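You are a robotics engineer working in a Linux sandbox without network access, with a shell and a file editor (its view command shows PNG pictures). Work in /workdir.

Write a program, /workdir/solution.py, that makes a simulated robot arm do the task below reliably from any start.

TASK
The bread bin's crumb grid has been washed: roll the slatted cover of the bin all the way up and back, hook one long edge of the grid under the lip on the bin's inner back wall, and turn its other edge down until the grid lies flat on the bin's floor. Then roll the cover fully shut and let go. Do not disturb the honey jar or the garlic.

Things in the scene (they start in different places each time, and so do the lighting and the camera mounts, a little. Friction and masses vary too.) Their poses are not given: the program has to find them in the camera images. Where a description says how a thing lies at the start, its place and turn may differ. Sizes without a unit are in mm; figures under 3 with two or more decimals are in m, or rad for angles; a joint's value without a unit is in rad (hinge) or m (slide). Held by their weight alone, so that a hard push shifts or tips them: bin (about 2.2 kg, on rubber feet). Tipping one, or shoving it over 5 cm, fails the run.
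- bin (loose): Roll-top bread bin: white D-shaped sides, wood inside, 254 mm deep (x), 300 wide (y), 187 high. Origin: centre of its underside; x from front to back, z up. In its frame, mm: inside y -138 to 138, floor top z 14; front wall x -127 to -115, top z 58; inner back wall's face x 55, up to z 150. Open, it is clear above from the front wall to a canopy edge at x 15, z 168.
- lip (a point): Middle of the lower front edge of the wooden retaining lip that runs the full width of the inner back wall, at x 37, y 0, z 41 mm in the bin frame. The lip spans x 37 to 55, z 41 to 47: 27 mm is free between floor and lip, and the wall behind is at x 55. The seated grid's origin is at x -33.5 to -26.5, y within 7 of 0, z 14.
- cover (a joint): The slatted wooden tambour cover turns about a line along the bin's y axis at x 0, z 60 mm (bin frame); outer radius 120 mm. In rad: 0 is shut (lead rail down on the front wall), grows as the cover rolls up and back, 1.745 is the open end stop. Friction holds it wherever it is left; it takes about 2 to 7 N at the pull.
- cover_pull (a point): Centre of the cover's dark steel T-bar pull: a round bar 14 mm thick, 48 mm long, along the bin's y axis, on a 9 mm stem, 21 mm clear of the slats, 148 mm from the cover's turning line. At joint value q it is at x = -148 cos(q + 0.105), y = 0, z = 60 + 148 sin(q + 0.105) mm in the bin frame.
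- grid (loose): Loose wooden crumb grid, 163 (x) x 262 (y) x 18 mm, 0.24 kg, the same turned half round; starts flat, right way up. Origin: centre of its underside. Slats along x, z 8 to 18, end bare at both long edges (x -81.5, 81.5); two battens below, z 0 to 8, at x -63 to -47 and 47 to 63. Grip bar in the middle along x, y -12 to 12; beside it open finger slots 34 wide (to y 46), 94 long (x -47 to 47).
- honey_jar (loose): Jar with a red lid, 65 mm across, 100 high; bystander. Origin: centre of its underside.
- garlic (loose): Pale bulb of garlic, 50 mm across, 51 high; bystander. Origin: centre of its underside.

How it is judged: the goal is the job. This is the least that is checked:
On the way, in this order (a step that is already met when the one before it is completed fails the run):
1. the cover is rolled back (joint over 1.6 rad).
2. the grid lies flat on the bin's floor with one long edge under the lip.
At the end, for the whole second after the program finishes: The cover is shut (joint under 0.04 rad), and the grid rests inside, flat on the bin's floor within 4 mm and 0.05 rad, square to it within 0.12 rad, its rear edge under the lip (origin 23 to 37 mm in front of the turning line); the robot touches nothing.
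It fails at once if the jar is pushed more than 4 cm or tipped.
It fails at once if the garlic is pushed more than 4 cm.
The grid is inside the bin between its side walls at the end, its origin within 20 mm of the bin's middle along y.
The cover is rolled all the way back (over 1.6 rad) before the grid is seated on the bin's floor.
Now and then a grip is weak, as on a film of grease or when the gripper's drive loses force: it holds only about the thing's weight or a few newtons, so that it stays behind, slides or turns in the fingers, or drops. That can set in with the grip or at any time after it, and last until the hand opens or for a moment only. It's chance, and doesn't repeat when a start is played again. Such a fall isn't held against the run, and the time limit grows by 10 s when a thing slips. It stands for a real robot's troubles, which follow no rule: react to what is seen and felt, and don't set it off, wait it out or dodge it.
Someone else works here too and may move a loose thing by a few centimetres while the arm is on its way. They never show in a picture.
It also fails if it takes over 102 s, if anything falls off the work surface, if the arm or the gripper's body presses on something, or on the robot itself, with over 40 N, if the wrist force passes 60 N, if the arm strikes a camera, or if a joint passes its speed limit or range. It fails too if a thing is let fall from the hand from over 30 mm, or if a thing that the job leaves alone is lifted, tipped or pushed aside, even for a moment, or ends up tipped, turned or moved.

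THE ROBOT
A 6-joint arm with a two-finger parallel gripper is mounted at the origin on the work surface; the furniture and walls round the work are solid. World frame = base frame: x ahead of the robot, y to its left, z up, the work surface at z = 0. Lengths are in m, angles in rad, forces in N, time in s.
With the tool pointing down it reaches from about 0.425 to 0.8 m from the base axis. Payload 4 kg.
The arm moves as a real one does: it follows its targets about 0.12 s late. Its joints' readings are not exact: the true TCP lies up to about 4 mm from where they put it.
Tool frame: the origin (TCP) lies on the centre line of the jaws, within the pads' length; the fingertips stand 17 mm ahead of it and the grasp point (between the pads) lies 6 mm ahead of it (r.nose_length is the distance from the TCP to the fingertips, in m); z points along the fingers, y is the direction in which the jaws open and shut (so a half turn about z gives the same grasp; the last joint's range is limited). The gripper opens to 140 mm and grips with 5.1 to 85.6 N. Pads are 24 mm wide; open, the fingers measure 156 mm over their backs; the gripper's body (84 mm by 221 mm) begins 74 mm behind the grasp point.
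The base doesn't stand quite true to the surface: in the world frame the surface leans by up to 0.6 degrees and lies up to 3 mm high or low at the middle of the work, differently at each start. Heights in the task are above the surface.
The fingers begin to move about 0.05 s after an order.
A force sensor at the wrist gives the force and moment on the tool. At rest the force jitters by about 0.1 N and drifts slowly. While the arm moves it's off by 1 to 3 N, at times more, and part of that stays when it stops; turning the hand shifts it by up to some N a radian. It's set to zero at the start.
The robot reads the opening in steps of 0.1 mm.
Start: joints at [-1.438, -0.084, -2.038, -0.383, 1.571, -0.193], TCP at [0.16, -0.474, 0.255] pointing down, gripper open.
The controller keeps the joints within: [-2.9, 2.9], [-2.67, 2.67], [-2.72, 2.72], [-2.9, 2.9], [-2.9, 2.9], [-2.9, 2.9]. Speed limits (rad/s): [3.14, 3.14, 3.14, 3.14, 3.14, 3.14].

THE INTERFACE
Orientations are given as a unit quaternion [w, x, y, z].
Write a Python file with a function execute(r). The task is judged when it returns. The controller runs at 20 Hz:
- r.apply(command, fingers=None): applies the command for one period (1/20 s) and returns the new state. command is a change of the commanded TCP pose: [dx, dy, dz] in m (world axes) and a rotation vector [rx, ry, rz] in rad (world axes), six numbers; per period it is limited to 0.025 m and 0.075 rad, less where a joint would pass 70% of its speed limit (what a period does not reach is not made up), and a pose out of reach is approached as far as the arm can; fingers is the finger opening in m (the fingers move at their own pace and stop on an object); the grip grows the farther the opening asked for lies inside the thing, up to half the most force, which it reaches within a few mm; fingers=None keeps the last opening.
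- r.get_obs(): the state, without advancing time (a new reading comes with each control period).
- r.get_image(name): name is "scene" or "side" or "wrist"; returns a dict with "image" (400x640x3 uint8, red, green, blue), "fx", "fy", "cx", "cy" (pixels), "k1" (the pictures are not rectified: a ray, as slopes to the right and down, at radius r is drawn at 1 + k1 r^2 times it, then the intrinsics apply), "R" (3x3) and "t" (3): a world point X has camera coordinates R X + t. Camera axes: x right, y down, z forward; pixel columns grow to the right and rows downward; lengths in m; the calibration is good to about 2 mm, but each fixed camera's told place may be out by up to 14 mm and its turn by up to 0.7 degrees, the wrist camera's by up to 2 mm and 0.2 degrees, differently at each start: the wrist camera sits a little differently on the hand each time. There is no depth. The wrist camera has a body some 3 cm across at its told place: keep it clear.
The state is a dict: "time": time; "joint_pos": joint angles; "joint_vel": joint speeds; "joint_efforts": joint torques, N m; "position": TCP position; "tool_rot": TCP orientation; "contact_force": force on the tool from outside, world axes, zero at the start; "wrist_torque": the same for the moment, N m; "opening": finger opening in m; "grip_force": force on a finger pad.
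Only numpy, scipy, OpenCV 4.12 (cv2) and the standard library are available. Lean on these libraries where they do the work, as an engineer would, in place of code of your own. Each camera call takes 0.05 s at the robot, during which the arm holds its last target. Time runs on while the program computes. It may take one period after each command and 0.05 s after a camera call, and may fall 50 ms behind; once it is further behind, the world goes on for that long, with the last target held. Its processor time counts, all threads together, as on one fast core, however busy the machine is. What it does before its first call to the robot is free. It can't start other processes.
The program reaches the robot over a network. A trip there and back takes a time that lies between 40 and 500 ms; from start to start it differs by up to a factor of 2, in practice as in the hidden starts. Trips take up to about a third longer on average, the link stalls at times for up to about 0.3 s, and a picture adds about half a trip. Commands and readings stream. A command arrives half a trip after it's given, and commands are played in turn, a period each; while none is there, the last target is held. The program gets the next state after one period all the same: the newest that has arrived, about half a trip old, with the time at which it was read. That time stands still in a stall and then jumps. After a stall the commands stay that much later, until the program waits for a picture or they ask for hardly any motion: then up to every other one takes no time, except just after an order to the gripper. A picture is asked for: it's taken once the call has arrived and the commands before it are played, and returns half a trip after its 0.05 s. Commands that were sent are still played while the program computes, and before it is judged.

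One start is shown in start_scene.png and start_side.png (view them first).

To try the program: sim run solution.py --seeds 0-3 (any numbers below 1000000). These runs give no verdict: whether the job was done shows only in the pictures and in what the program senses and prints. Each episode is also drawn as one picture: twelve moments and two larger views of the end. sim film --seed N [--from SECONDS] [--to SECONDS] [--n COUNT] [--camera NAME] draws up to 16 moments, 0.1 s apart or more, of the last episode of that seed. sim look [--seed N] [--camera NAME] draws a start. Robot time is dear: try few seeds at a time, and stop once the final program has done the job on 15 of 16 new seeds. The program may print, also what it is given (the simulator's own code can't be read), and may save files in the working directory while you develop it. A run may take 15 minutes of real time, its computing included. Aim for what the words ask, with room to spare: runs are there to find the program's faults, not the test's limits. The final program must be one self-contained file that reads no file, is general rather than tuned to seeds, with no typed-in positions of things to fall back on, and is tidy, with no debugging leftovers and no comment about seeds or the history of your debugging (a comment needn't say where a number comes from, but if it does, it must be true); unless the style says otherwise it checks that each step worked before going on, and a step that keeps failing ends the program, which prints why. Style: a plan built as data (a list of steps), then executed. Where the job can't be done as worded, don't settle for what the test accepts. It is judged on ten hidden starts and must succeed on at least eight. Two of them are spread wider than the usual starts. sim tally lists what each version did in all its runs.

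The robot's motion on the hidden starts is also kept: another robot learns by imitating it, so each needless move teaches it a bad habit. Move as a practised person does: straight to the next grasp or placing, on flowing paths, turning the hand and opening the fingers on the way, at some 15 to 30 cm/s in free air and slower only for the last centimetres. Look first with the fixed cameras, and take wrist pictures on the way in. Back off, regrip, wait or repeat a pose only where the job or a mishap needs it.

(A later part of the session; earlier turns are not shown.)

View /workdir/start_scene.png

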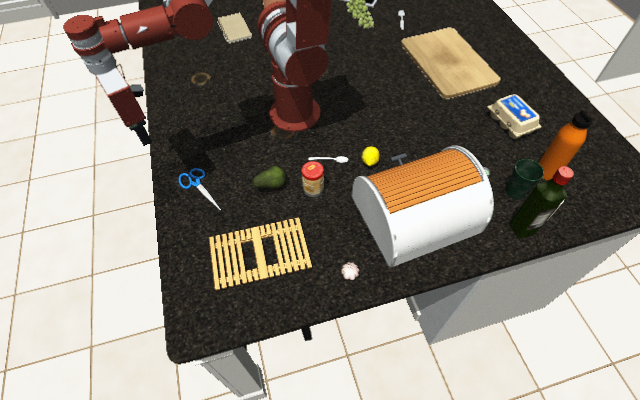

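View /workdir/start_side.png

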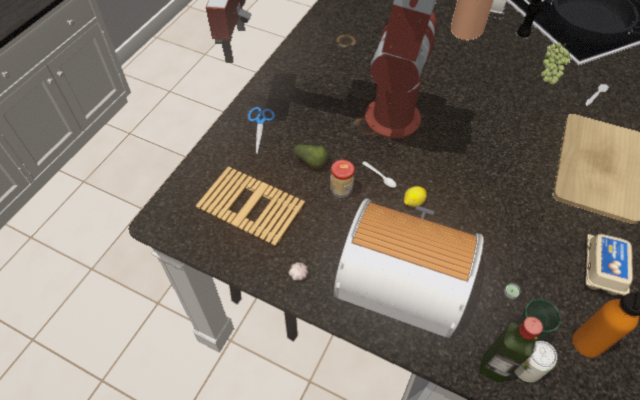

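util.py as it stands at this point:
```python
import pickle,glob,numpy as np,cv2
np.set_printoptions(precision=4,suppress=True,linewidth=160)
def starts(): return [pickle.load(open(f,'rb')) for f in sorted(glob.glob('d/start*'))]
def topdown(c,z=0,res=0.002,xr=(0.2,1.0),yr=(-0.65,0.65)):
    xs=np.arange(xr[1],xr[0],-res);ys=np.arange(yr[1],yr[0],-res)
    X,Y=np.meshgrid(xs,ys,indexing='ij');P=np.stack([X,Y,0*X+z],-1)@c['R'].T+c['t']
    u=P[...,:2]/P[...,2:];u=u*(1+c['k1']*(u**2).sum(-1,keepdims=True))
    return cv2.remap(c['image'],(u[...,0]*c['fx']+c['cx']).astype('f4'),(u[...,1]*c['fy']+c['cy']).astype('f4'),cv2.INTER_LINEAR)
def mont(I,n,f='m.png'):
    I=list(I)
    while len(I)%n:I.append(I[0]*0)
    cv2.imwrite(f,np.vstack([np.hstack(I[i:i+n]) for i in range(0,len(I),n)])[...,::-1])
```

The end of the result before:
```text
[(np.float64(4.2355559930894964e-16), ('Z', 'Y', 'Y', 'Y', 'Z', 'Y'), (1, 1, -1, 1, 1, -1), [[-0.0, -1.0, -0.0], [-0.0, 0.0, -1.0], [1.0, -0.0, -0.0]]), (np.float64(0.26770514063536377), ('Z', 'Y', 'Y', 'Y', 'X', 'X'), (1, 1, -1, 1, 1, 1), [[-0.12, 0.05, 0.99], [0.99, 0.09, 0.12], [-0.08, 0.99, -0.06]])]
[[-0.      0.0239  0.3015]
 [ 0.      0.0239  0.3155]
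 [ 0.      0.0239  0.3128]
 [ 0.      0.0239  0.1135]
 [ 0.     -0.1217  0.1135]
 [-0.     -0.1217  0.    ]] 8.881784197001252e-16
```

```bash
cd /workdir; cat > shape.py <<'E'
from util import *
from scipy.spatial.transform import Rotation as Ro
from scipy.optimize import least_squares
log,p=pickle.load(open('d/fly.pkl','rb'))
def proj(c,X):
    P=X@c['R'].T+c['t'];u=P[...,:2]/P[...,2:];u=u*(1+c['k1']*(u**2).sum(-1,keepdims=True));return u*[c['fx'],c['fy']]+[c['cx'],c['cy']]
def pts(v):
    x,y,z,yaw,q,Rr,W,rd,a0,rs,yc=v
    T=lambda P:Ro.from_euler('z',yaw).apply(P)+[x,y,z]
    a=np.linspace(0,np.pi,60);rim=[]
    for s in(-1,1):
        for b in np.linspace(0,np.pi/2,4):
            r=Rr-rd+rd*np.cos(b);yy=s*(W-rd+rd*np.sin(b))
            rim+=[np.c_[-r*np.cos(a),0*a+yy,.06+r*np.sin(a)],[[-r,yy,.004],[r,yy,.004]]]
    return T(np.vstack(rim)),T
# white outline points, from rows of each picture
data=[]
for i,rows,sides in[(3,range(70,260,4),(0,1)),(4,range(30,270,4),(0,1)),(2,range(100,210,4),(0,1))]:
    c=p[i];im=c['image'].astype(float);m=(im.min(2)>85)&(im.max(2)-im.min(2)<30)|((im[...,0]-im[...,2]>45)&(im[...,1]<.75*im[...,0]))
    m=cv2.morphologyEx(m.astype('u1'),cv2.MORPH_CLOSE,np.ones((3,3)))
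    m=cv2.morphologyEx(m,cv2.MORPH_OPEN,np.ones((5,5)))
    n,l,st,_=cv2.connectedComponentsWithStats(m);k=l[150,130] if i==2 else l[150,300]
    ct=max(cv2.findContours((l==k).astype('u1'),0,1)[0],key=len)[:,0]
    w=im[ct[:,1],ct[:,0]];ct=ct[(w[:,0]-w[:,2]<30)&(ct[:,1]>5)&(ct[:,1]<(215 if i==2 else 262))]
    data.append((c,ct[::3].astype(float)))
def res(v):
    P,T=pts(v);r=[]
    for c,ct in data:
        h=cv2.convexHull(proj(c,P).astype('f4'));r+=[cv2.pointPolygonTest(h,tuple(u),True)-.5 for u in ct]
    return np.r_[r,(v[5]-.127)*3e3,(v[6]-.15)*3e3]
v=np.array([.5,.28,0,-.2,.1,.127,.15,.004,1.85,.127,.137])
s=least_squares(lambda d:res(v+d-1),np.ones(11),loss='cauchy',diff_step=1e-4,x_scale=.01,f_scale=8);v=v+s.x-1
s=least_squares(lambda d:res(v+d-1),np.ones(11),loss='cauchy',diff_step=1e-4,x_scale=.01);v=v+s.x-1
print(v,np.median(abs(s.fun)))
P,T=pts(v);out=[]
# unrolled pictures at radius 120 and 127
for i in(2,3,4):
  for r in(.120,.127):
    a,y=np.meshgrid(np.radians(np.arange(130,-10,-.4)),np.arange(.16,-.16,-.0005),indexing='ij')
    u=proj(p[i],T(np.stack([-r*np.cos(a),y,.06+r*np.sin(a)],-1).reshape(-1,3))).reshape(*a.shape,2).astype('f4')
    im=cv2.remap(p[i]['image'],u,None,cv2.INTER_CUBIC)
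    for d in range(0,130,10): cv2.putText(im,'-%d'%d,(300,int((130-d)/.4)+4),0,.4,(0,0,255))
    for yy in(138,-138): im[::4,320+2*yy]=(0,0,255)
    out.append(im)
mont(out,2)
np.save('d/v.npy',v)
from util import topdown
E
python3 shape.py
```

View /workdir/m.png

```text
[  0.46     0.2919   0.0036  -0.1951 209.0862   0.1264   0.1484  -0.0019   1.85     0.127    0.137 ] 0.3878443327993263
```

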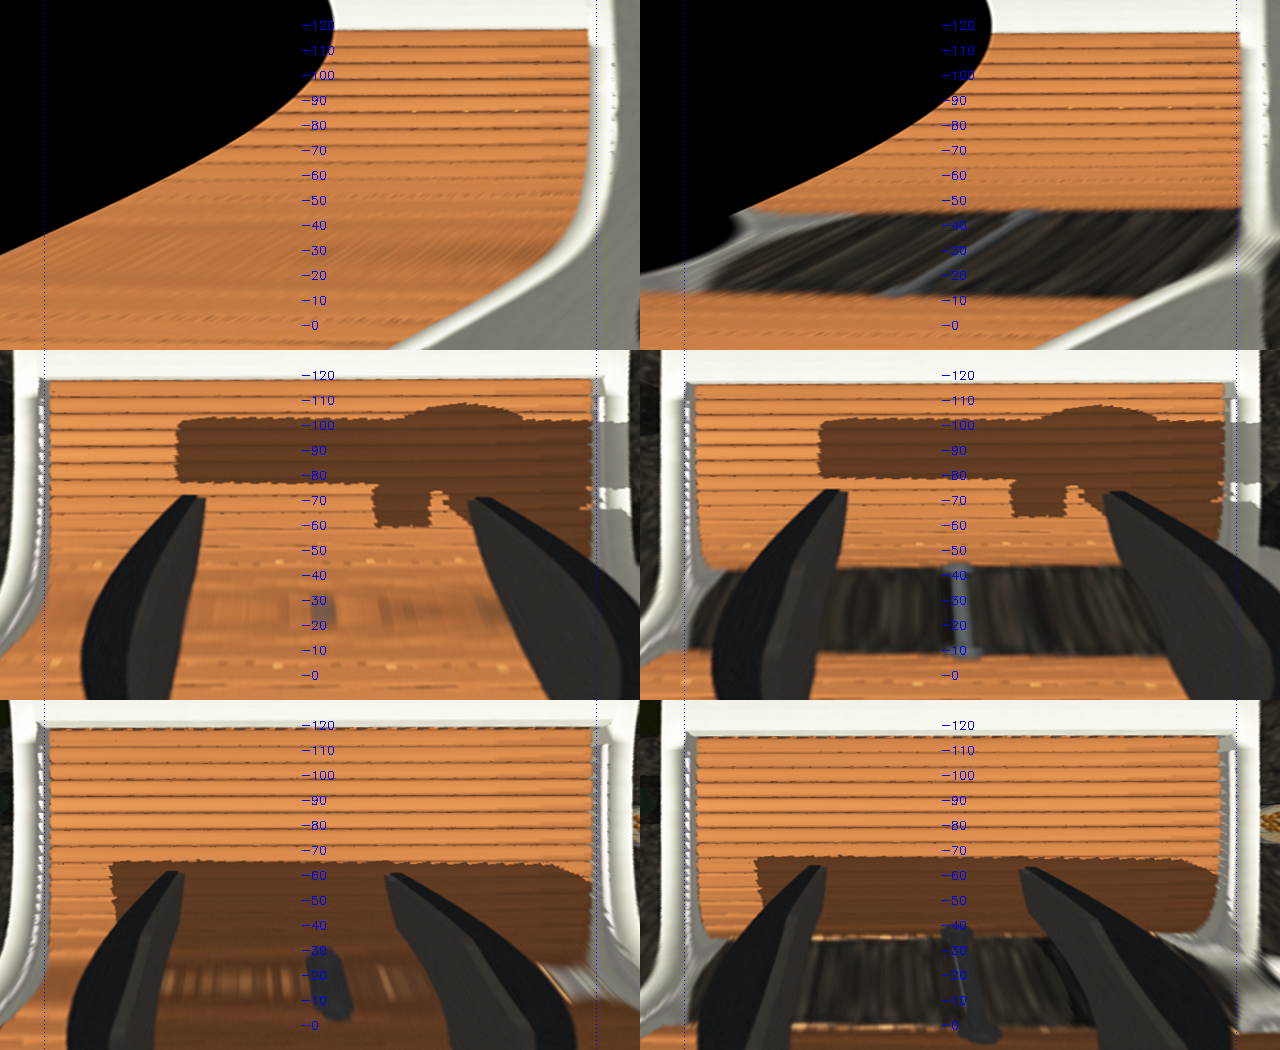

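```bash
cd /workdir; cat > g.py <<'E'
from util import *
log,p=pickle.load(open('d/fly.pkl','rb'))
out=[]
for i in (0,1):
    im=topdown(p[i],.020,.0005,(.44,.72),(-.36,-.02))
    m=(im[...,0].astype(int)-im[...,2]>45).astype('u1')
    if i==0:
        r=cv2.minAreaRect(cv2.findNonZero(cv2.morphologyEx(m,cv2.MORPH_OPEN,np.ones((9,9)))*(np.arange(m.shape[1])>60).astype('u1')));print(r)
        a=r[2] if r[1][0]>r[1][1] else r[2]-90
    M=cv2.getRotationMatrix2D(r[0],a,1);M[:,2]+=np.array([320,200])-r[0]
    w=cv2.warpAffine(im,M,(640,400));out.append(cv2.resize(w,None,fx=2,fy=2))
    for row in(48,140):
        v=w[row-3:row+3,:,0].mean(0);k=np.nonzero(np.diff(v>150))[0];print((k+.5-320)/2)
mont(out,1)
E
python3 g.py
```

View /workdir/m.png

```text
((319.3592834472656, 309.3277587890625), (548.5731201171875, 523.7064819335938), 8.870555877685547)
[-128.75 -116.25 -110.25  -97.75  -91.75  -79.25  -73.25  -60.75  -54.75  -42.25  -39.75  -34.25  -32.25  -27.75  -24.75   -9.75   -8.25   31.75   36.75
   48.25   51.75   64.25   70.25   82.75   88.25  100.75  106.75  119.25]
[-139.25 -126.75 -120.75 -108.25 -101.75  -89.25  -83.25  -71.25  -64.75  -52.25  -17.25    6.75   41.25   53.75   59.75   72.75   78.25   90.75   96.75
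  109.25  114.75  127.75]
[-128.75 -115.75 -109.75  -97.25  -91.25  -78.75  -72.75  -60.25  -54.75  -41.75  -39.25  -34.75  -32.25  -27.25  -24.75   -9.75   -8.25   31.75   36.75
   48.25   51.75   63.75   69.75   82.25   87.75  100.75  106.75  118.75]
[-139.25 -126.75 -120.25 -107.75 -101.75  -89.25  -83.25  -70.75  -64.75  -52.25  -17.25    6.75   41.25   53.75   59.25   72.25   77.75   90.25   96.25
  108.75  114.25  127.25]
```

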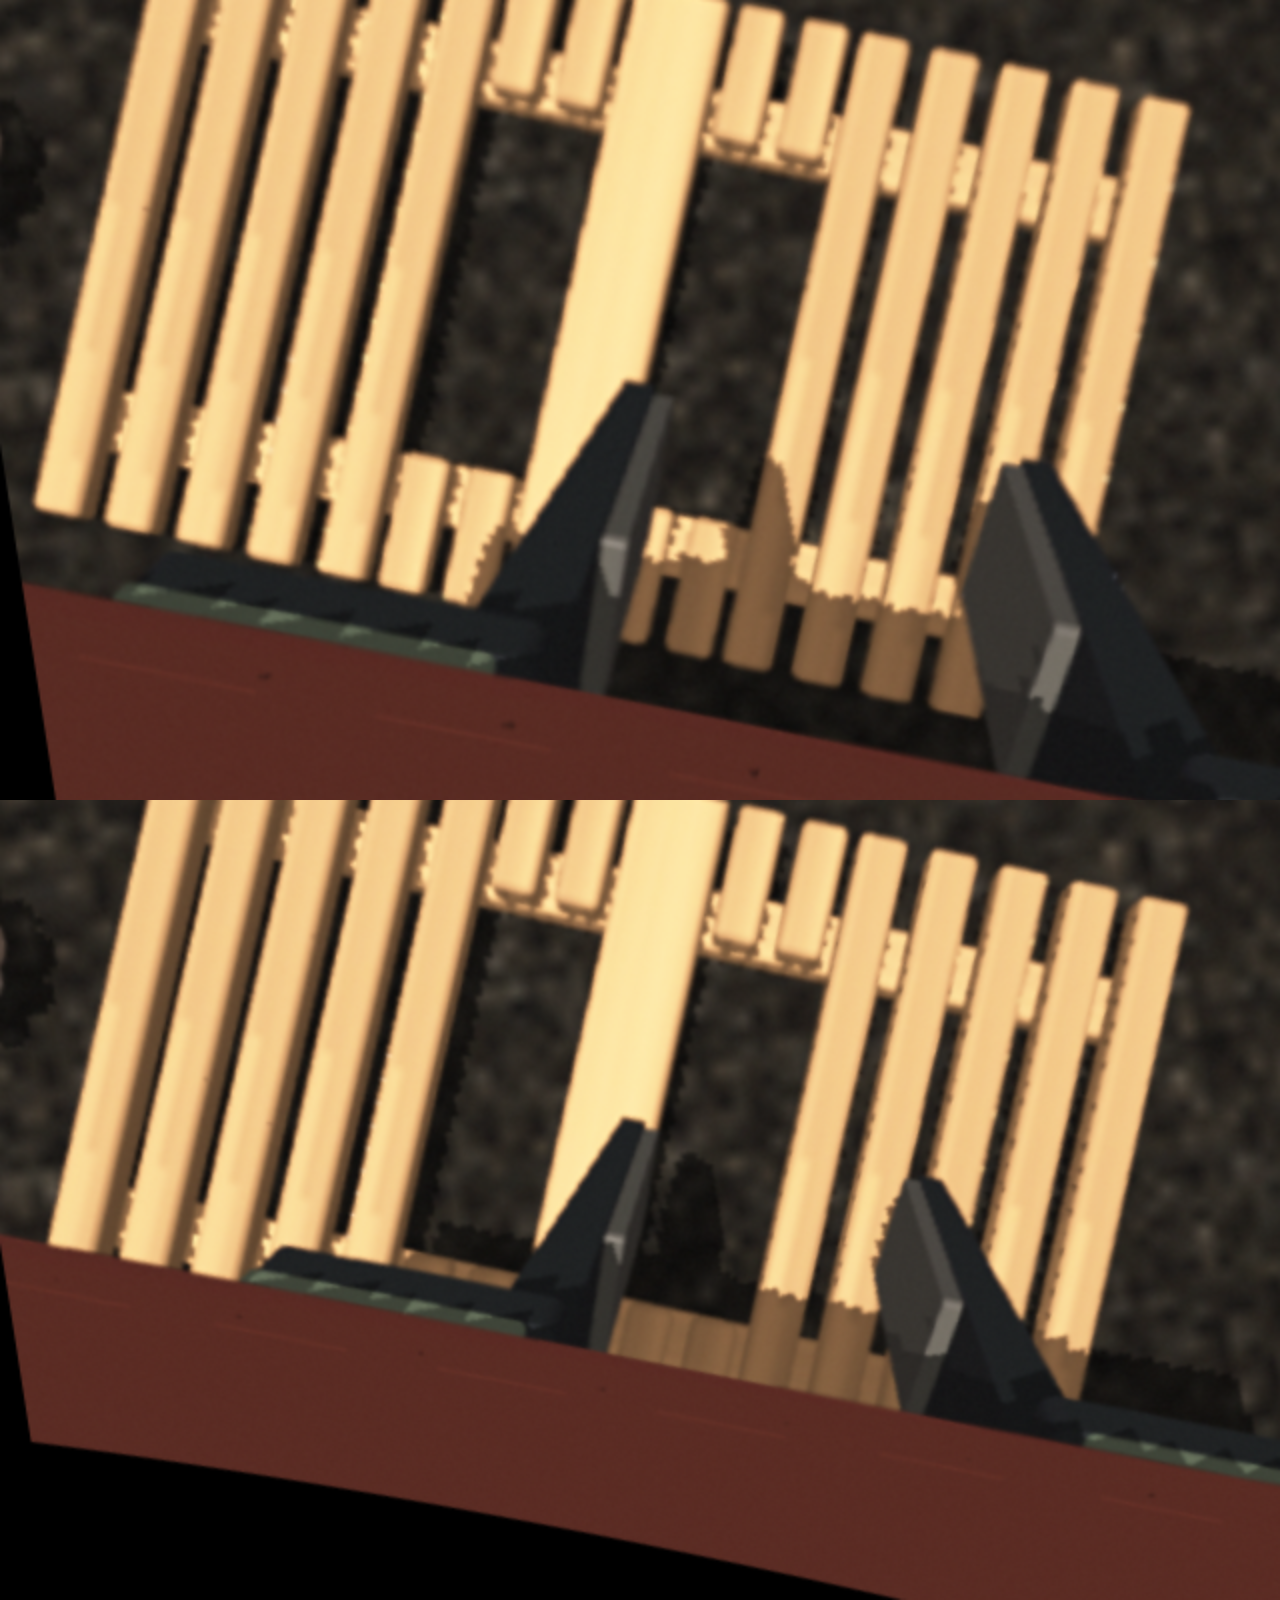

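```bash
cd /workdir; cat > p1.py <<'E'
"""Open a roll-top bread bin, hook its crumb grid under the lip, and shut it again."""
from collections import namedtuple

import cv2
import numpy as np
from scipy.interpolate import CubicSpline
from scipy.optimize import least_squares
from scipy.spatial.transform import Rotation

cv2.setNumThreads(1)
MM = 1e-3
X, Y, Z = np.eye(3)

# Bin, in its own frame.
HINGE = np.array([0, 0, 60]) * MM
SHELL_RADIUS, COVER_RADIUS, PULL_RADIUS = 127 * MM, 120 * MM, 148 * MM
SHELL_EDGE = np.radians(117.5)      # where the white back shell begins
PULL_LEAD, COVER_OPEN = 0.105, 1.745
FLOOR, BACK_WALL = 14 * MM, 55 * MM


# ---------------------------------------------------------------- poses

def pose(position=(0, 0, 0), turn=(0, 0, 0)):
    """4x4 transform from a position and a rotation vector."""
    T = np.eye(4)
    T[:3, :3] = cv2.Rodrigues(np.asarray(turn, float))[0]
    T[:3, 3] = position
    return T


def transform(T, points):
    return np.asarray(points) @ T[:3, :3].T + T[:3, 3]


def between(A, B):
    """Pose B as seen from pose A."""
    return np.linalg.solve(A, B)


def turn_of(T):
    return Rotation.from_matrix(T[:3, :3]).as_rotvec()


def yaw_of(T):
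    return np.arctan2(T[1, 0], T[0, 0])


def unit(v):
    return v / np.maximum(np.linalg.norm(v, axis=-1, keepdims=True), 1e-12)


def dot(a, b):
    return (a * b).sum(-1)


def radial(angle):
    """Direction from the cover's turning line: 0 is the bin's front, pi/2 is up."""
    return np.stack([-np.cos(angle), 0 * angle, np.sin(angle)], -1)


def pull_point(q):
    return HINGE + PULL_RADIUS * radial(q + PULL_LEAD)


# ---------------------------------------------------------------- edge models

# One row per sample of a rounded edge: a point on the axis of the rounding, the edge's
# direction, the normals of the two faces that meet there, the rounding's radius, and
# the kind of contrast that the edge shows against what lies behind it.
Edges = namedtuple("Edges", "axis along face1 face2 radius contrast")
BRIGHT, WOOD, NOT_WOOD, ANY = range(4)


def edge(points, face1, face2, contrast, radius=0.0):
    points, face1, face2 = np.broadcast_arrays(np.asarray(points, float), face1, face2)
    n = len(points)
    return Edges(points - radius * (face1 + face2), np.cross(face1, face2), face1, face2,
                 np.full(n, radius), np.full(n, contrast))


def cylinder(points, side, radius, contrast):
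    """The outline, on the given side, of a cylinder along y."""
    return edge(points, side, side, contrast)._replace(
        along=np.tile(Y, (len(points), 1)), radius=np.full(len(points), radius))


def join(parts):
    return Edges(*map(np.concatenate, zip(*parts)))


def line(start, end, count):
    return np.linspace(start, end, count) * MM


def bin_edges():
    across = HINGE + line((0, -125, 0), (0, 125, 0), 26)
    rim, slats = radial(np.linspace(0, np.pi, 40)), radial(np.linspace(0.5, 1.7, 14))
    lip, forward = radial(SHELL_EDGE), radial(SHELL_EDGE - np.pi / 2)
    shell = [cylinder(across, X, SHELL_RADIUS, BRIGHT),
             edge(across + SHELL_RADIUS * lip, forward, lip, NOT_WOOD),
             edge(across + 123.5 * MM * lip, forward, -lip, NOT_WOOD)]
    cover = [cylinder(across, -X, COVER_RADIUS, WOOD)]
    for s in (-1, 1):
        shell.append(edge(HINGE + s * 150 * MM * Y + SHELL_RADIUS * rim, s * Y, rim, BRIGHT, 2 * MM))
        shell.append(edge(line((-115, s * 150, 4), (115, s * 150, 4), 12), s * Y, -Z, BRIGHT))
        cover.append(edge(HINGE + s * 135.5 * MM * Y + COVER_RADIUS * slats, s * Y, slats, WOOD))
    return join(shell), join(shell + cover)


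def pull_edges():
    """The T-bar of the shut cover, about the turning line."""
    centre, ring = pull_point(0.0) - HINGE, radial(np.linspace(0, 2 * np.pi, 16, endpoint=False))
    bar = centre + np.outer([-21, -17, -13, -9, 9, 13, 17, 21], Y) * MM
    ends = [edge(centre + s * 24 * MM * Y + 7 * MM * ring, s * Y, ring, ANY) for s in (-1, 1)]
    return join(ends + [cylinder(bar, side, 7 * MM, ANY) for side in (X + Z, -X - Z)])


def grid_edges():
    slats = [(46 + 18.2 * i, 58.2 + 18.2 * i) for i in range(5)]
    slats += [(-12, 12)] + [(-high, -low) for low, high in slats]
    parts = []
    for low, high in slats:
        for y, s in ((low, -1), (high, 1)):
            reach, count = (42, 7) if abs(y) < 47 else (75, 12)
            if abs(y) < 47 or abs(y) > 130:
                for z, up in ((18, Z), (8, -Z)):
                    parts.append(edge(line((-reach, y, z), (reach, y, z), count), s * Y, up, WOOD, MM))
            else:
                parts.append(edge([(x * MM, y * MM, 18 * MM) for x in (-75, -30, 0, 30, 75)],
                                  s * Y, Z, WOOD, MM))
        for s in (-1, 1):
            for z, up in ((18, Z), (8, -Z)):
                ends = line((s * 81.5, low + 4, z), (s * 81.5, high - 4, z), 2)
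                parts.append(edge(ends, s * X, up, WOOD, MM))
    for s in (-1, 1):
        for side in (-1, 1):
            parts.append(edge(line((s * 47, side * 18, 0), (s * 47, side * 40, 0), 4), -s * X, -Z, WOOD))
    return join(parts)


SHELL_EDGES, SHUT_BIN_EDGES = bin_edges()
PULL_EDGES, GRID_EDGES = pull_edges(), grid_edges()


def outline(edges, eye):
    """The samples that are on the outline from the eye: point, direction, outward normal, contrast."""
    ray = edges.axis - eye
    ray -= edges.along * dot(ray, edges.along)[:, None]
    normal = unit(np.cross(edges.along, ray))
    normal *= np.sign(dot(normal, edges.face1 + edges.face2))[:, None]
    sine = np.clip(edges.radius / np.linalg.norm(ray, axis=1), 0, 1)[:, None]
    normal = normal * np.sqrt(1 - sine ** 2) - unit(ray) * sine
    seen = np.minimum(dot(normal, edges.face1), dot(normal, edges.face2)) > -0.03
    points = edges.axis + edges.radius[:, None] * normal
    return points[seen], edges.along[seen], normal[seen], edges.contrast[seen]


# ---------------------------------------------------------------- pictures

class View:
    """A calibrated picture, with a mask of the pixels that may be used."""

    def __init__(self, picture):
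        self.image = cv2.GaussianBlur(picture["image"].astype(np.float32), (3, 3), 0.6)
        self.R, self.t, self.k1 = np.asarray(picture["R"]), np.asarray(picture["t"]), picture["k1"]
        self.focal = np.array([picture["fx"], picture["fy"]])
        self.centre = np.array([picture["cx"], picture["cy"]])
        self.eye = -self.R.T @ self.t
        self.usable = np.ones(self.image.shape[:2], np.float32)

    def project(self, points):
        p = points @ self.R.T + self.t
        slope = p[..., :2] / np.maximum(p[..., 2:], 1e-3)
        r2 = np.minimum(dot(slope, slope), 2.0)[..., None]
        return slope * (1 + self.k1 * r2) * self.focal + self.centre

    def sample(self, pixels):
        """Colours at a 2-D array of pixels, and whether each is usable."""
        pixels = pixels.astype(np.float32)
        return (cv2.remap(self.image, pixels, None, cv2.INTER_LINEAR),
                cv2.remap(self.usable, pixels, None, cv2.INTER_LINEAR) > 0.99)

    def hide(self, points):
        """Mask out the convex hull of the points."""
        hull = cv2.convexHull(self.project(points).clip(-5000, 5000).astype(np.int32))
        cv2.fillConvexPoly(self.usable, hull, 0)

    def hide_hand(self, tool, opening):
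        def box(xs, ys, z):
            return [(x, y, z) for x in xs for y in ys]
        self.hide(transform(tool, np.array(box((-60, 47), (-120, 120), -68)) * MM))
        for s in (-1, 1):
            pad = opening / MM / 2
            finger = box((-14, 14), (s * (pad - 2), s * (pad + 10)), 19)
            finger += box((-16, 16), (s * (pad - 2), s * (pad + 26)), -60)
            self.hide(transform(tool, np.array(finger) * MM))
            self.hide(transform(tool, np.array(box((-40, 40), (s * pad, s * (pad + 60)), -66)) * MM))


def woodiness(colour):
    return colour[..., 0] - colour[..., 2]


def find_edges(view, edges, T, reach):
    """Look for each outline sample's edge within `reach` pixels along its normal.

    Returns the samples found, their pixel normals and pixels, and how many were sought.
    """
    points, along, outward, contrast = outline(edges, transform(np.linalg.inv(T), view.eye))
    pixel = view.project(transform(T, points))
    normal = unit(view.project(transform(T, points + MM * along)) - pixel)[:, ::-1] * (1, -1)
    normal *= np.sign(dot(view.project(transform(T, points + MM * outward)) - pixel, normal))[:, None]
    steps = np.arange(-reach - 2, reach + 3)
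    colour, usable = view.sample(pixel[:, None] + normal[:, None] * steps[:, None])
    drop = colour[:, :-2] - colour[:, 2:]
    strength = np.choose(contrast[:, None], [drop.mean(-1), woodiness(drop), -woodiness(drop),
                                             1.5 * np.abs(drop).mean(-1)])
    strength = np.where(usable[:, :-2] & usable[:, 2:], strength, 0)
    left, middle, right = strength[:, :-2], strength[:, 1:-1], strength[:, 2:]
    peaks = np.where((middle >= left) & (middle > right) & (middle > 14), middle, 0)
    best = np.argmax(np.sqrt(peaks) * (1 - 0.5 * np.abs(steps[2:-2]) / reach), axis=1)
    at = np.arange(len(best)), best
    bend = np.minimum(left[at] - 2 * middle[at] + right[at], -1e-6)
    shift = steps[2:-2][best] + 0.5 * (left[at] - right[at]) / bend
    sought = usable[:, reach:reach + 5].all(axis=1)
    found = sought & (peaks[at] > 0)
    return points[found], normal[found], (pixel + normal * shift[:, None])[found], sought.sum()


Fit = namedtuple("Fit", "pose support spread")


def fit_edges(view, edges, start, freedom, reaches):
    """Fit a model's outline to the picture.

    `freedom` is the expected error of `start` along and about its own axes. `support` is
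    the share of the outline that lies on an edge, `spread` the error left in the result.
    """
    freedom, x = np.asarray(freedom, float), np.zeros(6)

    def moved(x):
        return start @ pose(x[:3] * freedom[:3], x[3:] * freedom[3:])

    for reach in reaches:
        points, normal, pixel, sought = find_edges(view, edges, moved(x), reach)
        if len(points) < 8:
            return Fit(start, 0.0, freedom)

        def misses(x):
            return dot(view.project(transform(moved(x), points)) - pixel, normal)

        def residuals(x):
            miss, scale = misses(x), 0.2 * reach + 0.3
            return np.r_[np.sign(miss) * scale * np.sqrt(np.log1p((miss / scale) ** 2)), x]

        result = least_squares(residuals, x, method="lm", x_scale=1.0, ftol=1e-3)
        x = result.x
    spread = freedom * np.sqrt(np.diag(np.linalg.inv(result.jac.T @ result.jac)))
    return Fit(moved(x), (np.abs(misses(x)) < 1.2).sum() / max(sought, 20), spread)


def template_search(view, features, zones, level, centre, span, yaws, cell):
    """Best place and yaw of a flat pattern in the picture, redrawn as seen from above.

    `zones` are (feature index, weight, rectangles (x0, x1, y0, y1) in mm).
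    """
    half = int(0.19 / cell)
    ticks = np.arange(-int(span / cell) - half, int(span / cell) + half + 1) * cell
    x, y = np.meshgrid(centre[0] + ticks, centre[1] + ticks)
    colour, usable = view.sample(view.project(np.stack([x, y, np.full_like(x, level)], -1)))
    planes = np.stack(features(colour), -1) * usable[..., None]
    py, px = np.mgrid[-half:half + 1, -half:half + 1] * cell / MM
    pattern = np.zeros(px.shape + planes.shape[2:], np.float32)
    for index, weight, rectangles in zones:
        inside = np.any([(px >= x0) & (px <= x1) & (py >= y0) & (py <= y1)
                         for x0, x1, y0, y1 in rectangles], axis=0)
        pattern[..., index] += weight * inside / inside.sum()
    best = (-np.inf, None)
    for yaw in yaws:
        turn = cv2.getRotationMatrix2D((half, half), -np.degrees(yaw), 1)
        turned = cv2.warpAffine(pattern, turn, px.shape)
        _, score, _, (col, row) = cv2.minMaxLoc(cv2.matchTemplate(planes, turned, cv2.TM_CCORR))
        if score > best[0]:
            best = score, pose((x[0, col + half], y[row + half, 0], 0), yaw * Z)
    return best[1]


def soft(value, low, high):
    return np.clip(2 * (value - low) / (high - low) - 1, -1, 1).astype(np.float32)


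def grid_features(colour):
    return [np.minimum(soft(woodiness(colour), 20, 50), soft(colour[..., 1] / (colour[..., 0] + 1), 0.45, 0.6))]


def bin_features(colour):
    chroma = woodiness(colour) / (colour[..., 0] + 20)
    return [np.minimum(soft(chroma, 0.25, 0.45), soft(colour[..., 1] / (colour[..., 0] + 1), 0.35, 0.5)),
            np.minimum(soft(colour[..., 2], 60, 110), soft(-chroma, -0.3, -0.15)),
            soft(colour[..., 0], 60, 110)]


GRID_ZONES = [(0, 1.0, [(-78, 78, -128, -48), (-78, 78, 48, 128)]),
              (0, 0.3, [(-78, 78, -10, 10)]),
              (0, -0.7, [(-42, 42, -42, -16), (-42, 42, 16, 42)]),
              (0, -0.5, [(-105, -88, -131, 131), (88, 105, -131, 131)]),
              (0, -0.5, [(-82, 82, -155, -137), (-82, 82, 137, 155)])]
BIN_ZONES = [(0, 1.0, [(-60, 35, -130, 130)]),
             (1, 1.0, [(65, 100, -140, 140)]),
             (0, -0.5, [(-60, 50, -165, -142), (-60, 50, 142, 165)]),
             (2, -0.3, [(-30, 60, -180, -160), (-30, 60, 160, 180)])]
ON_SURFACE = (0.03, 0.03, 0.004, 0.006, 0.006, 0.15)


def locate_grid(view, centre, span, yaws, cell):
    rough = template_search(view, grid_features, GRID_ZONES, 16 * MM, centre, span, yaws, cell)
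    return fit_edges(view, GRID_EDGES, rough, ON_SURFACE, (5, 3, 3, 2))


def locate_bin(view, centre, span, yaws, cell, reaches):
    rough = template_search(view, bin_features, BIN_ZONES, 172 * MM, centre, span, yaws, cell)
    return fit_edges(view, SHUT_BIN_EDGES, rough, ON_SURFACE, reaches)


def locate_cover(view, bin_pose, low, high):
    """The cover's angle from where its pull is seen: (angle, its error, support)."""
    angles = np.arange(low, high, 0.01)
    centres = transform(bin_pose, pull_point(angles))[:, None]
    along = bin_pose[:3, 1]
    aside = unit(np.cross(along, centres - view.eye))
    bar = centres + np.outer([-19, -14, -9, 9, 14, 19], along) * MM
    ends = centres + np.outer([-35, -33, -31, 31, 33, 35], along) * MM
    inside, usable = view.sample(view.project(bar))
    contrast = [np.abs(view.sample(view.project(p))[0] - inside).mean(-1).min(1, initial=60)
                for p in (bar + 11 * MM * aside, bar - 11 * MM * aside, ends)]
    score = usable.all(1) * (np.sqrt(contrast).sum(0) - 0.3 * np.maximum(woodiness(inside).mean(1), 0))
    q = angles[np.argmax(score)]
    start = bin_pose @ pose(HINGE, q * Y)
    fit = fit_edges(view, PULL_EDGES, start, (MM, MM, MM, 1e-3, 0.05, 1e-3), (4, 2, 2))
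    return q + turn_of(between(start, fit.pose))[1], fit.spread[4], fit.support
E
cat > t1.py <<'E'
from util import *
from p1 import *
import time
def draw(v,items,z=1):
    im=cv2.resize(v.image.clip(0,255).astype('u1'),None,fx=z,fy=z,interpolation=cv2.INTER_CUBIC)
    m=cv2.resize(v.usable,None,fx=z,fy=z)<.5; im[m,2]=np.maximum(im[m,2],90)
    for e,T in items:
        P=outline(e,transform(np.linalg.inv(T),v.eye))[0]
        for u in v.project(transform(T,P)): cv2.circle(im,tuple(((u+.5)*z-.5).round().astype(int).clip(-9999,9999).tolist()),1,(0,255,0),-1)
    return im
def s(f): return '%7.1f %7.1f %5.1f yaw %6.1f s%.2f'%(*f.pose[:3,3]*1e3,np.degrees(yaw_of(f.pose)),f.support)
def tool(o):
    T=np.eye(4);T[:3,:3]=Rotation.from_quat(o['tool_rot'],scalar_first=True).as_matrix();T[:3,3]=o['position'];return T
if __name__=='__main__':
  out=[]
  for d in starts():
    for n in('scene','side'):
        t0=time.process_time();v=View(d[n])
        g=locate_grid(v,(.5,0),.5,np.radians(np.arange(0,180,7.5)),.007);t1=time.process_time()
        b=locate_bin(v,(.5,0),.5,np.radians(np.arange(-90,91,10)),.012,(10,6,3,2));t2=time.process_time()
        q=locate_cover(v,b.pose,-.05,.7)
        print(s(g),'|',s(b),'| q %.3f %.3f %.2f'%q,'t %.2f %.2f'%(t1-t0,t2-t1))
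        if n=='scene': out.append(draw(v,[(GRID_EDGES,g.pose),(SHUT_BIN_EDGES,b.pose),(PULL_EDGES,b.pose@pose(HINGE,q[0]*Y))],2)[200:680,240:1100])
  mont(out[:6],2)
  log,p=pickle.load(open('d/fly.pkl','rb'));out=[]
  for i,c in enumerate(p[:6]):
    v=View(c);v.hide_hand(tool(c['obs']),c['obs']['opening']);it=[]
    if i<3:
        g=locate_grid(v,(.56,-.16),.08,np.radians(np.arange(-45,10,3)),.004);print(s(g),g.spread);it+=[(GRID_EDGES,g.pose)]
    if i>1:
        b=locate_bin(v,(.48,.27),.08,np.radians(np.arange(-35,10,4)),.006,(20,10,5,3,2));q=locate_cover(v,b.pose,-.05,.7);print(s(b),b.spread,'| q %.3f %.3f %.2f'%q)
        it+=[(SHUT_BIN_EDGES,b.pose),(PULL_EDGES,b.pose@pose(HINGE,q[0]*Y))]
    out.append(draw(v,it,1.5))
  mont(out,2,'m2.png')
E
OMP_NUM_THREADS=1 python3 t1.py
```

View /workdir/m.png

View /workdir/m2.png

```text
  578.1  -174.6   6.9 yaw  158.2 s1.00 |   450.8   299.2  13.9 yaw  -10.6 s0.77 | q 0.423 0.025 0.53 t 0.03 0.05
  584.7  -172.4   1.2 yaw  158.5 s0.88 |   454.9   294.9   4.8 yaw  -11.1 s0.84 | q 0.456 0.039 0.84 t 0.02 0.05
  582.9   201.8  -7.4 yaw    9.1 s0.98 |   566.0  -303.4  -9.1 yaw    2.0 s0.87 | q 0.055 0.021 0.78 t 0.02 0.04
  587.2   204.6  -0.5 yaw    8.4 s0.99 |   563.7  -303.5  -1.6 yaw    1.5 s0.68 | q 0.064 0.019 0.78 t 0.02 0.04
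  549.0  -199.6  -6.6 yaw  107.2 s0.99 |   493.4   256.8  -2.2 yaw   -8.8 s0.78 | q 0.280 0.023 0.53 t 0.02 0.04
  575.5  -197.6  -3.4 yaw  107.2 s0.83 |   517.7   254.2  -5.0 yaw   -8.9 s0.84 | q 0.284 0.029 0.94 t 0.02 0.05
  585.0   340.0   1.9 yaw   39.5 s0.85 |   540.9  -308.7  -9.2 yaw   10.5 s0.80 | q 0.010 0.018 0.78 t 0.02 0.04
  576.5   339.2   1.7 yaw   39.2 s0.99 |   530.1  -311.0  -0.3 yaw   10.3 s0.67 | q 0.025 0.014 0.94 t 0.02 0.04
  555.6   244.8   4.4 yaw   46.2 s0.93 |   547.2  -327.5  -2.7 yaw   -4.5 s0.78 | q 0.423 0.037 0.56 t 0.02 0.05
  552.8   251.6   3.3 yaw   46.2 s0.97 |   545.5  -320.3  -5.2 yaw   -4.1 s0.68 | q 0.390 0.022 0.44 t 0.02 0.04
  530.8  -329.9   7.3 yaw   45.2 s1.00 |   516.0   213.3   8.4 yaw   -9.3 s0.80 | q 0.268 0.026 0.75 t 0.02 0.05
  541.0  -330.6  -0.5 yaw   45.4 s0.94 |   523.3   207.2  -2.2 yaw   -9.1 s0.81 | q 0.258 0.027 0.78 t 0.02 0.05
  553.0  -220.4   4.1 yaw  107.0 s0.83 |   537.8   223.3   3.6 yaw   -2.3 s0.78 | q 0.038 0.017 0.56 t 0.02 0.05
  552.7  -205.8   3.4 yaw  106.2 s0.72 |   543.2   234.9   1.1 yaw   -3.1 s0.85 | q 0.087 0.021 0.84 t 0.02 0.05
  542.5   285.9   2.0 yaw  107.2 s0.98 |   538.5  -217.7  -1.1 yaw   -6.3 s0.86 | q 0.218 0.028 0.68 t 0.02 0.05
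  549.6   276.1   5.5 yaw  107.8 s0.90 |   549.4  -223.6   0.8 yaw   -5.7 s0.84 | q 0.249 0.023 0.72 t 0.02 0.04
  480.0  -291.2  -2.9 yaw  166.5 s0.99 |   502.3   262.0  -8.6 yaw    6.4 s0.82 | q 0.203 0.023 0.56 t 0.02 0.05
  455.3  -303.1   5.8 yaw  166.3 s0.68 |   481.7   253.7   4.2 yaw    6.3 s0.80 | q 0.248 0.030 0.79 t 0.02 0.05
  453.9   212.6   4.6 yaw   63.2 s0.92 |   514.7  -324.2  -4.3 yaw    6.5 s0.73 | q 0.176 0.023 0.59 t 0.02 0.05
  459.1   212.5  -1.8 yaw   63.9 s0.92 |   530.5  -320.0  -5.5 yaw    7.6 s0.60 | q 0.211 0.022 0.66 t 0.02 0.05
  517.2  -221.5  -1.6 yaw  142.9 s0.99 |   532.2   279.9   5.2 yaw   -8.0 s0.81 | q 0.405 0.024 0.75 t 0.02 0.04
  516.2  -218.7   2.7 yaw  143.3 s0.87 |   526.0   281.5   7.0 yaw   -7.9 s0.86 | q 0.462 0.041 0.69 t 0.02 0.05
  514.2  -188.0  -1.9 yaw    2.6 s0.99 |   485.0   224.5  -2.8 yaw  -10.6 s0.78 | q 0.276 0.023 0.94 t 0.02 0.05
  540.0  -184.7   3.1 yaw    2.9 s0.92 |   510.4   228.0   6.3 yaw   -9.8 s0.79 | q 0.286 0.027 0.88 t 0.02 0.05
  590.4  -176.3   1.5 yaw  -21.6 s0.96 [0.0003 0.0002 0.0006 0.0046 0.0057 0.0031]
  590.3  -176.3   1.0 yaw  -21.6 s1.00 [0.0002 0.0002 0.0004 0.0036 0.0056 0.0025]
  590.4  -178.2   0.2 yaw  -21.5 s1.00 [0.0018 0.0008 0.0037 0.006  0.006  0.0068]
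  457.4   284.0   4.9 yaw  -10.8 s0.77 [0.0004 0.0066 0.0007 0.0052 0.003  0.0033] | q 0.276 0.014 0.30
  460.2   292.0   4.6 yaw  -11.0 s0.98 [0.0003 0.0004 0.0004 0.0044 0.0022 0.0016] | q -0.050 0.050 0.00
  460.7   292.0   4.4 yaw  -11.0 s0.93 [0.0003 0.0003 0.0002 0.0041 0.0022 0.0024] | q -0.050 0.050 0.00
  458.0   292.9   5.1 yaw  -10.6 s0.83 [0.001  0.0004 0.0006 0.0054 0.0056 0.0043] | q -0.050 0.050 0.00
```

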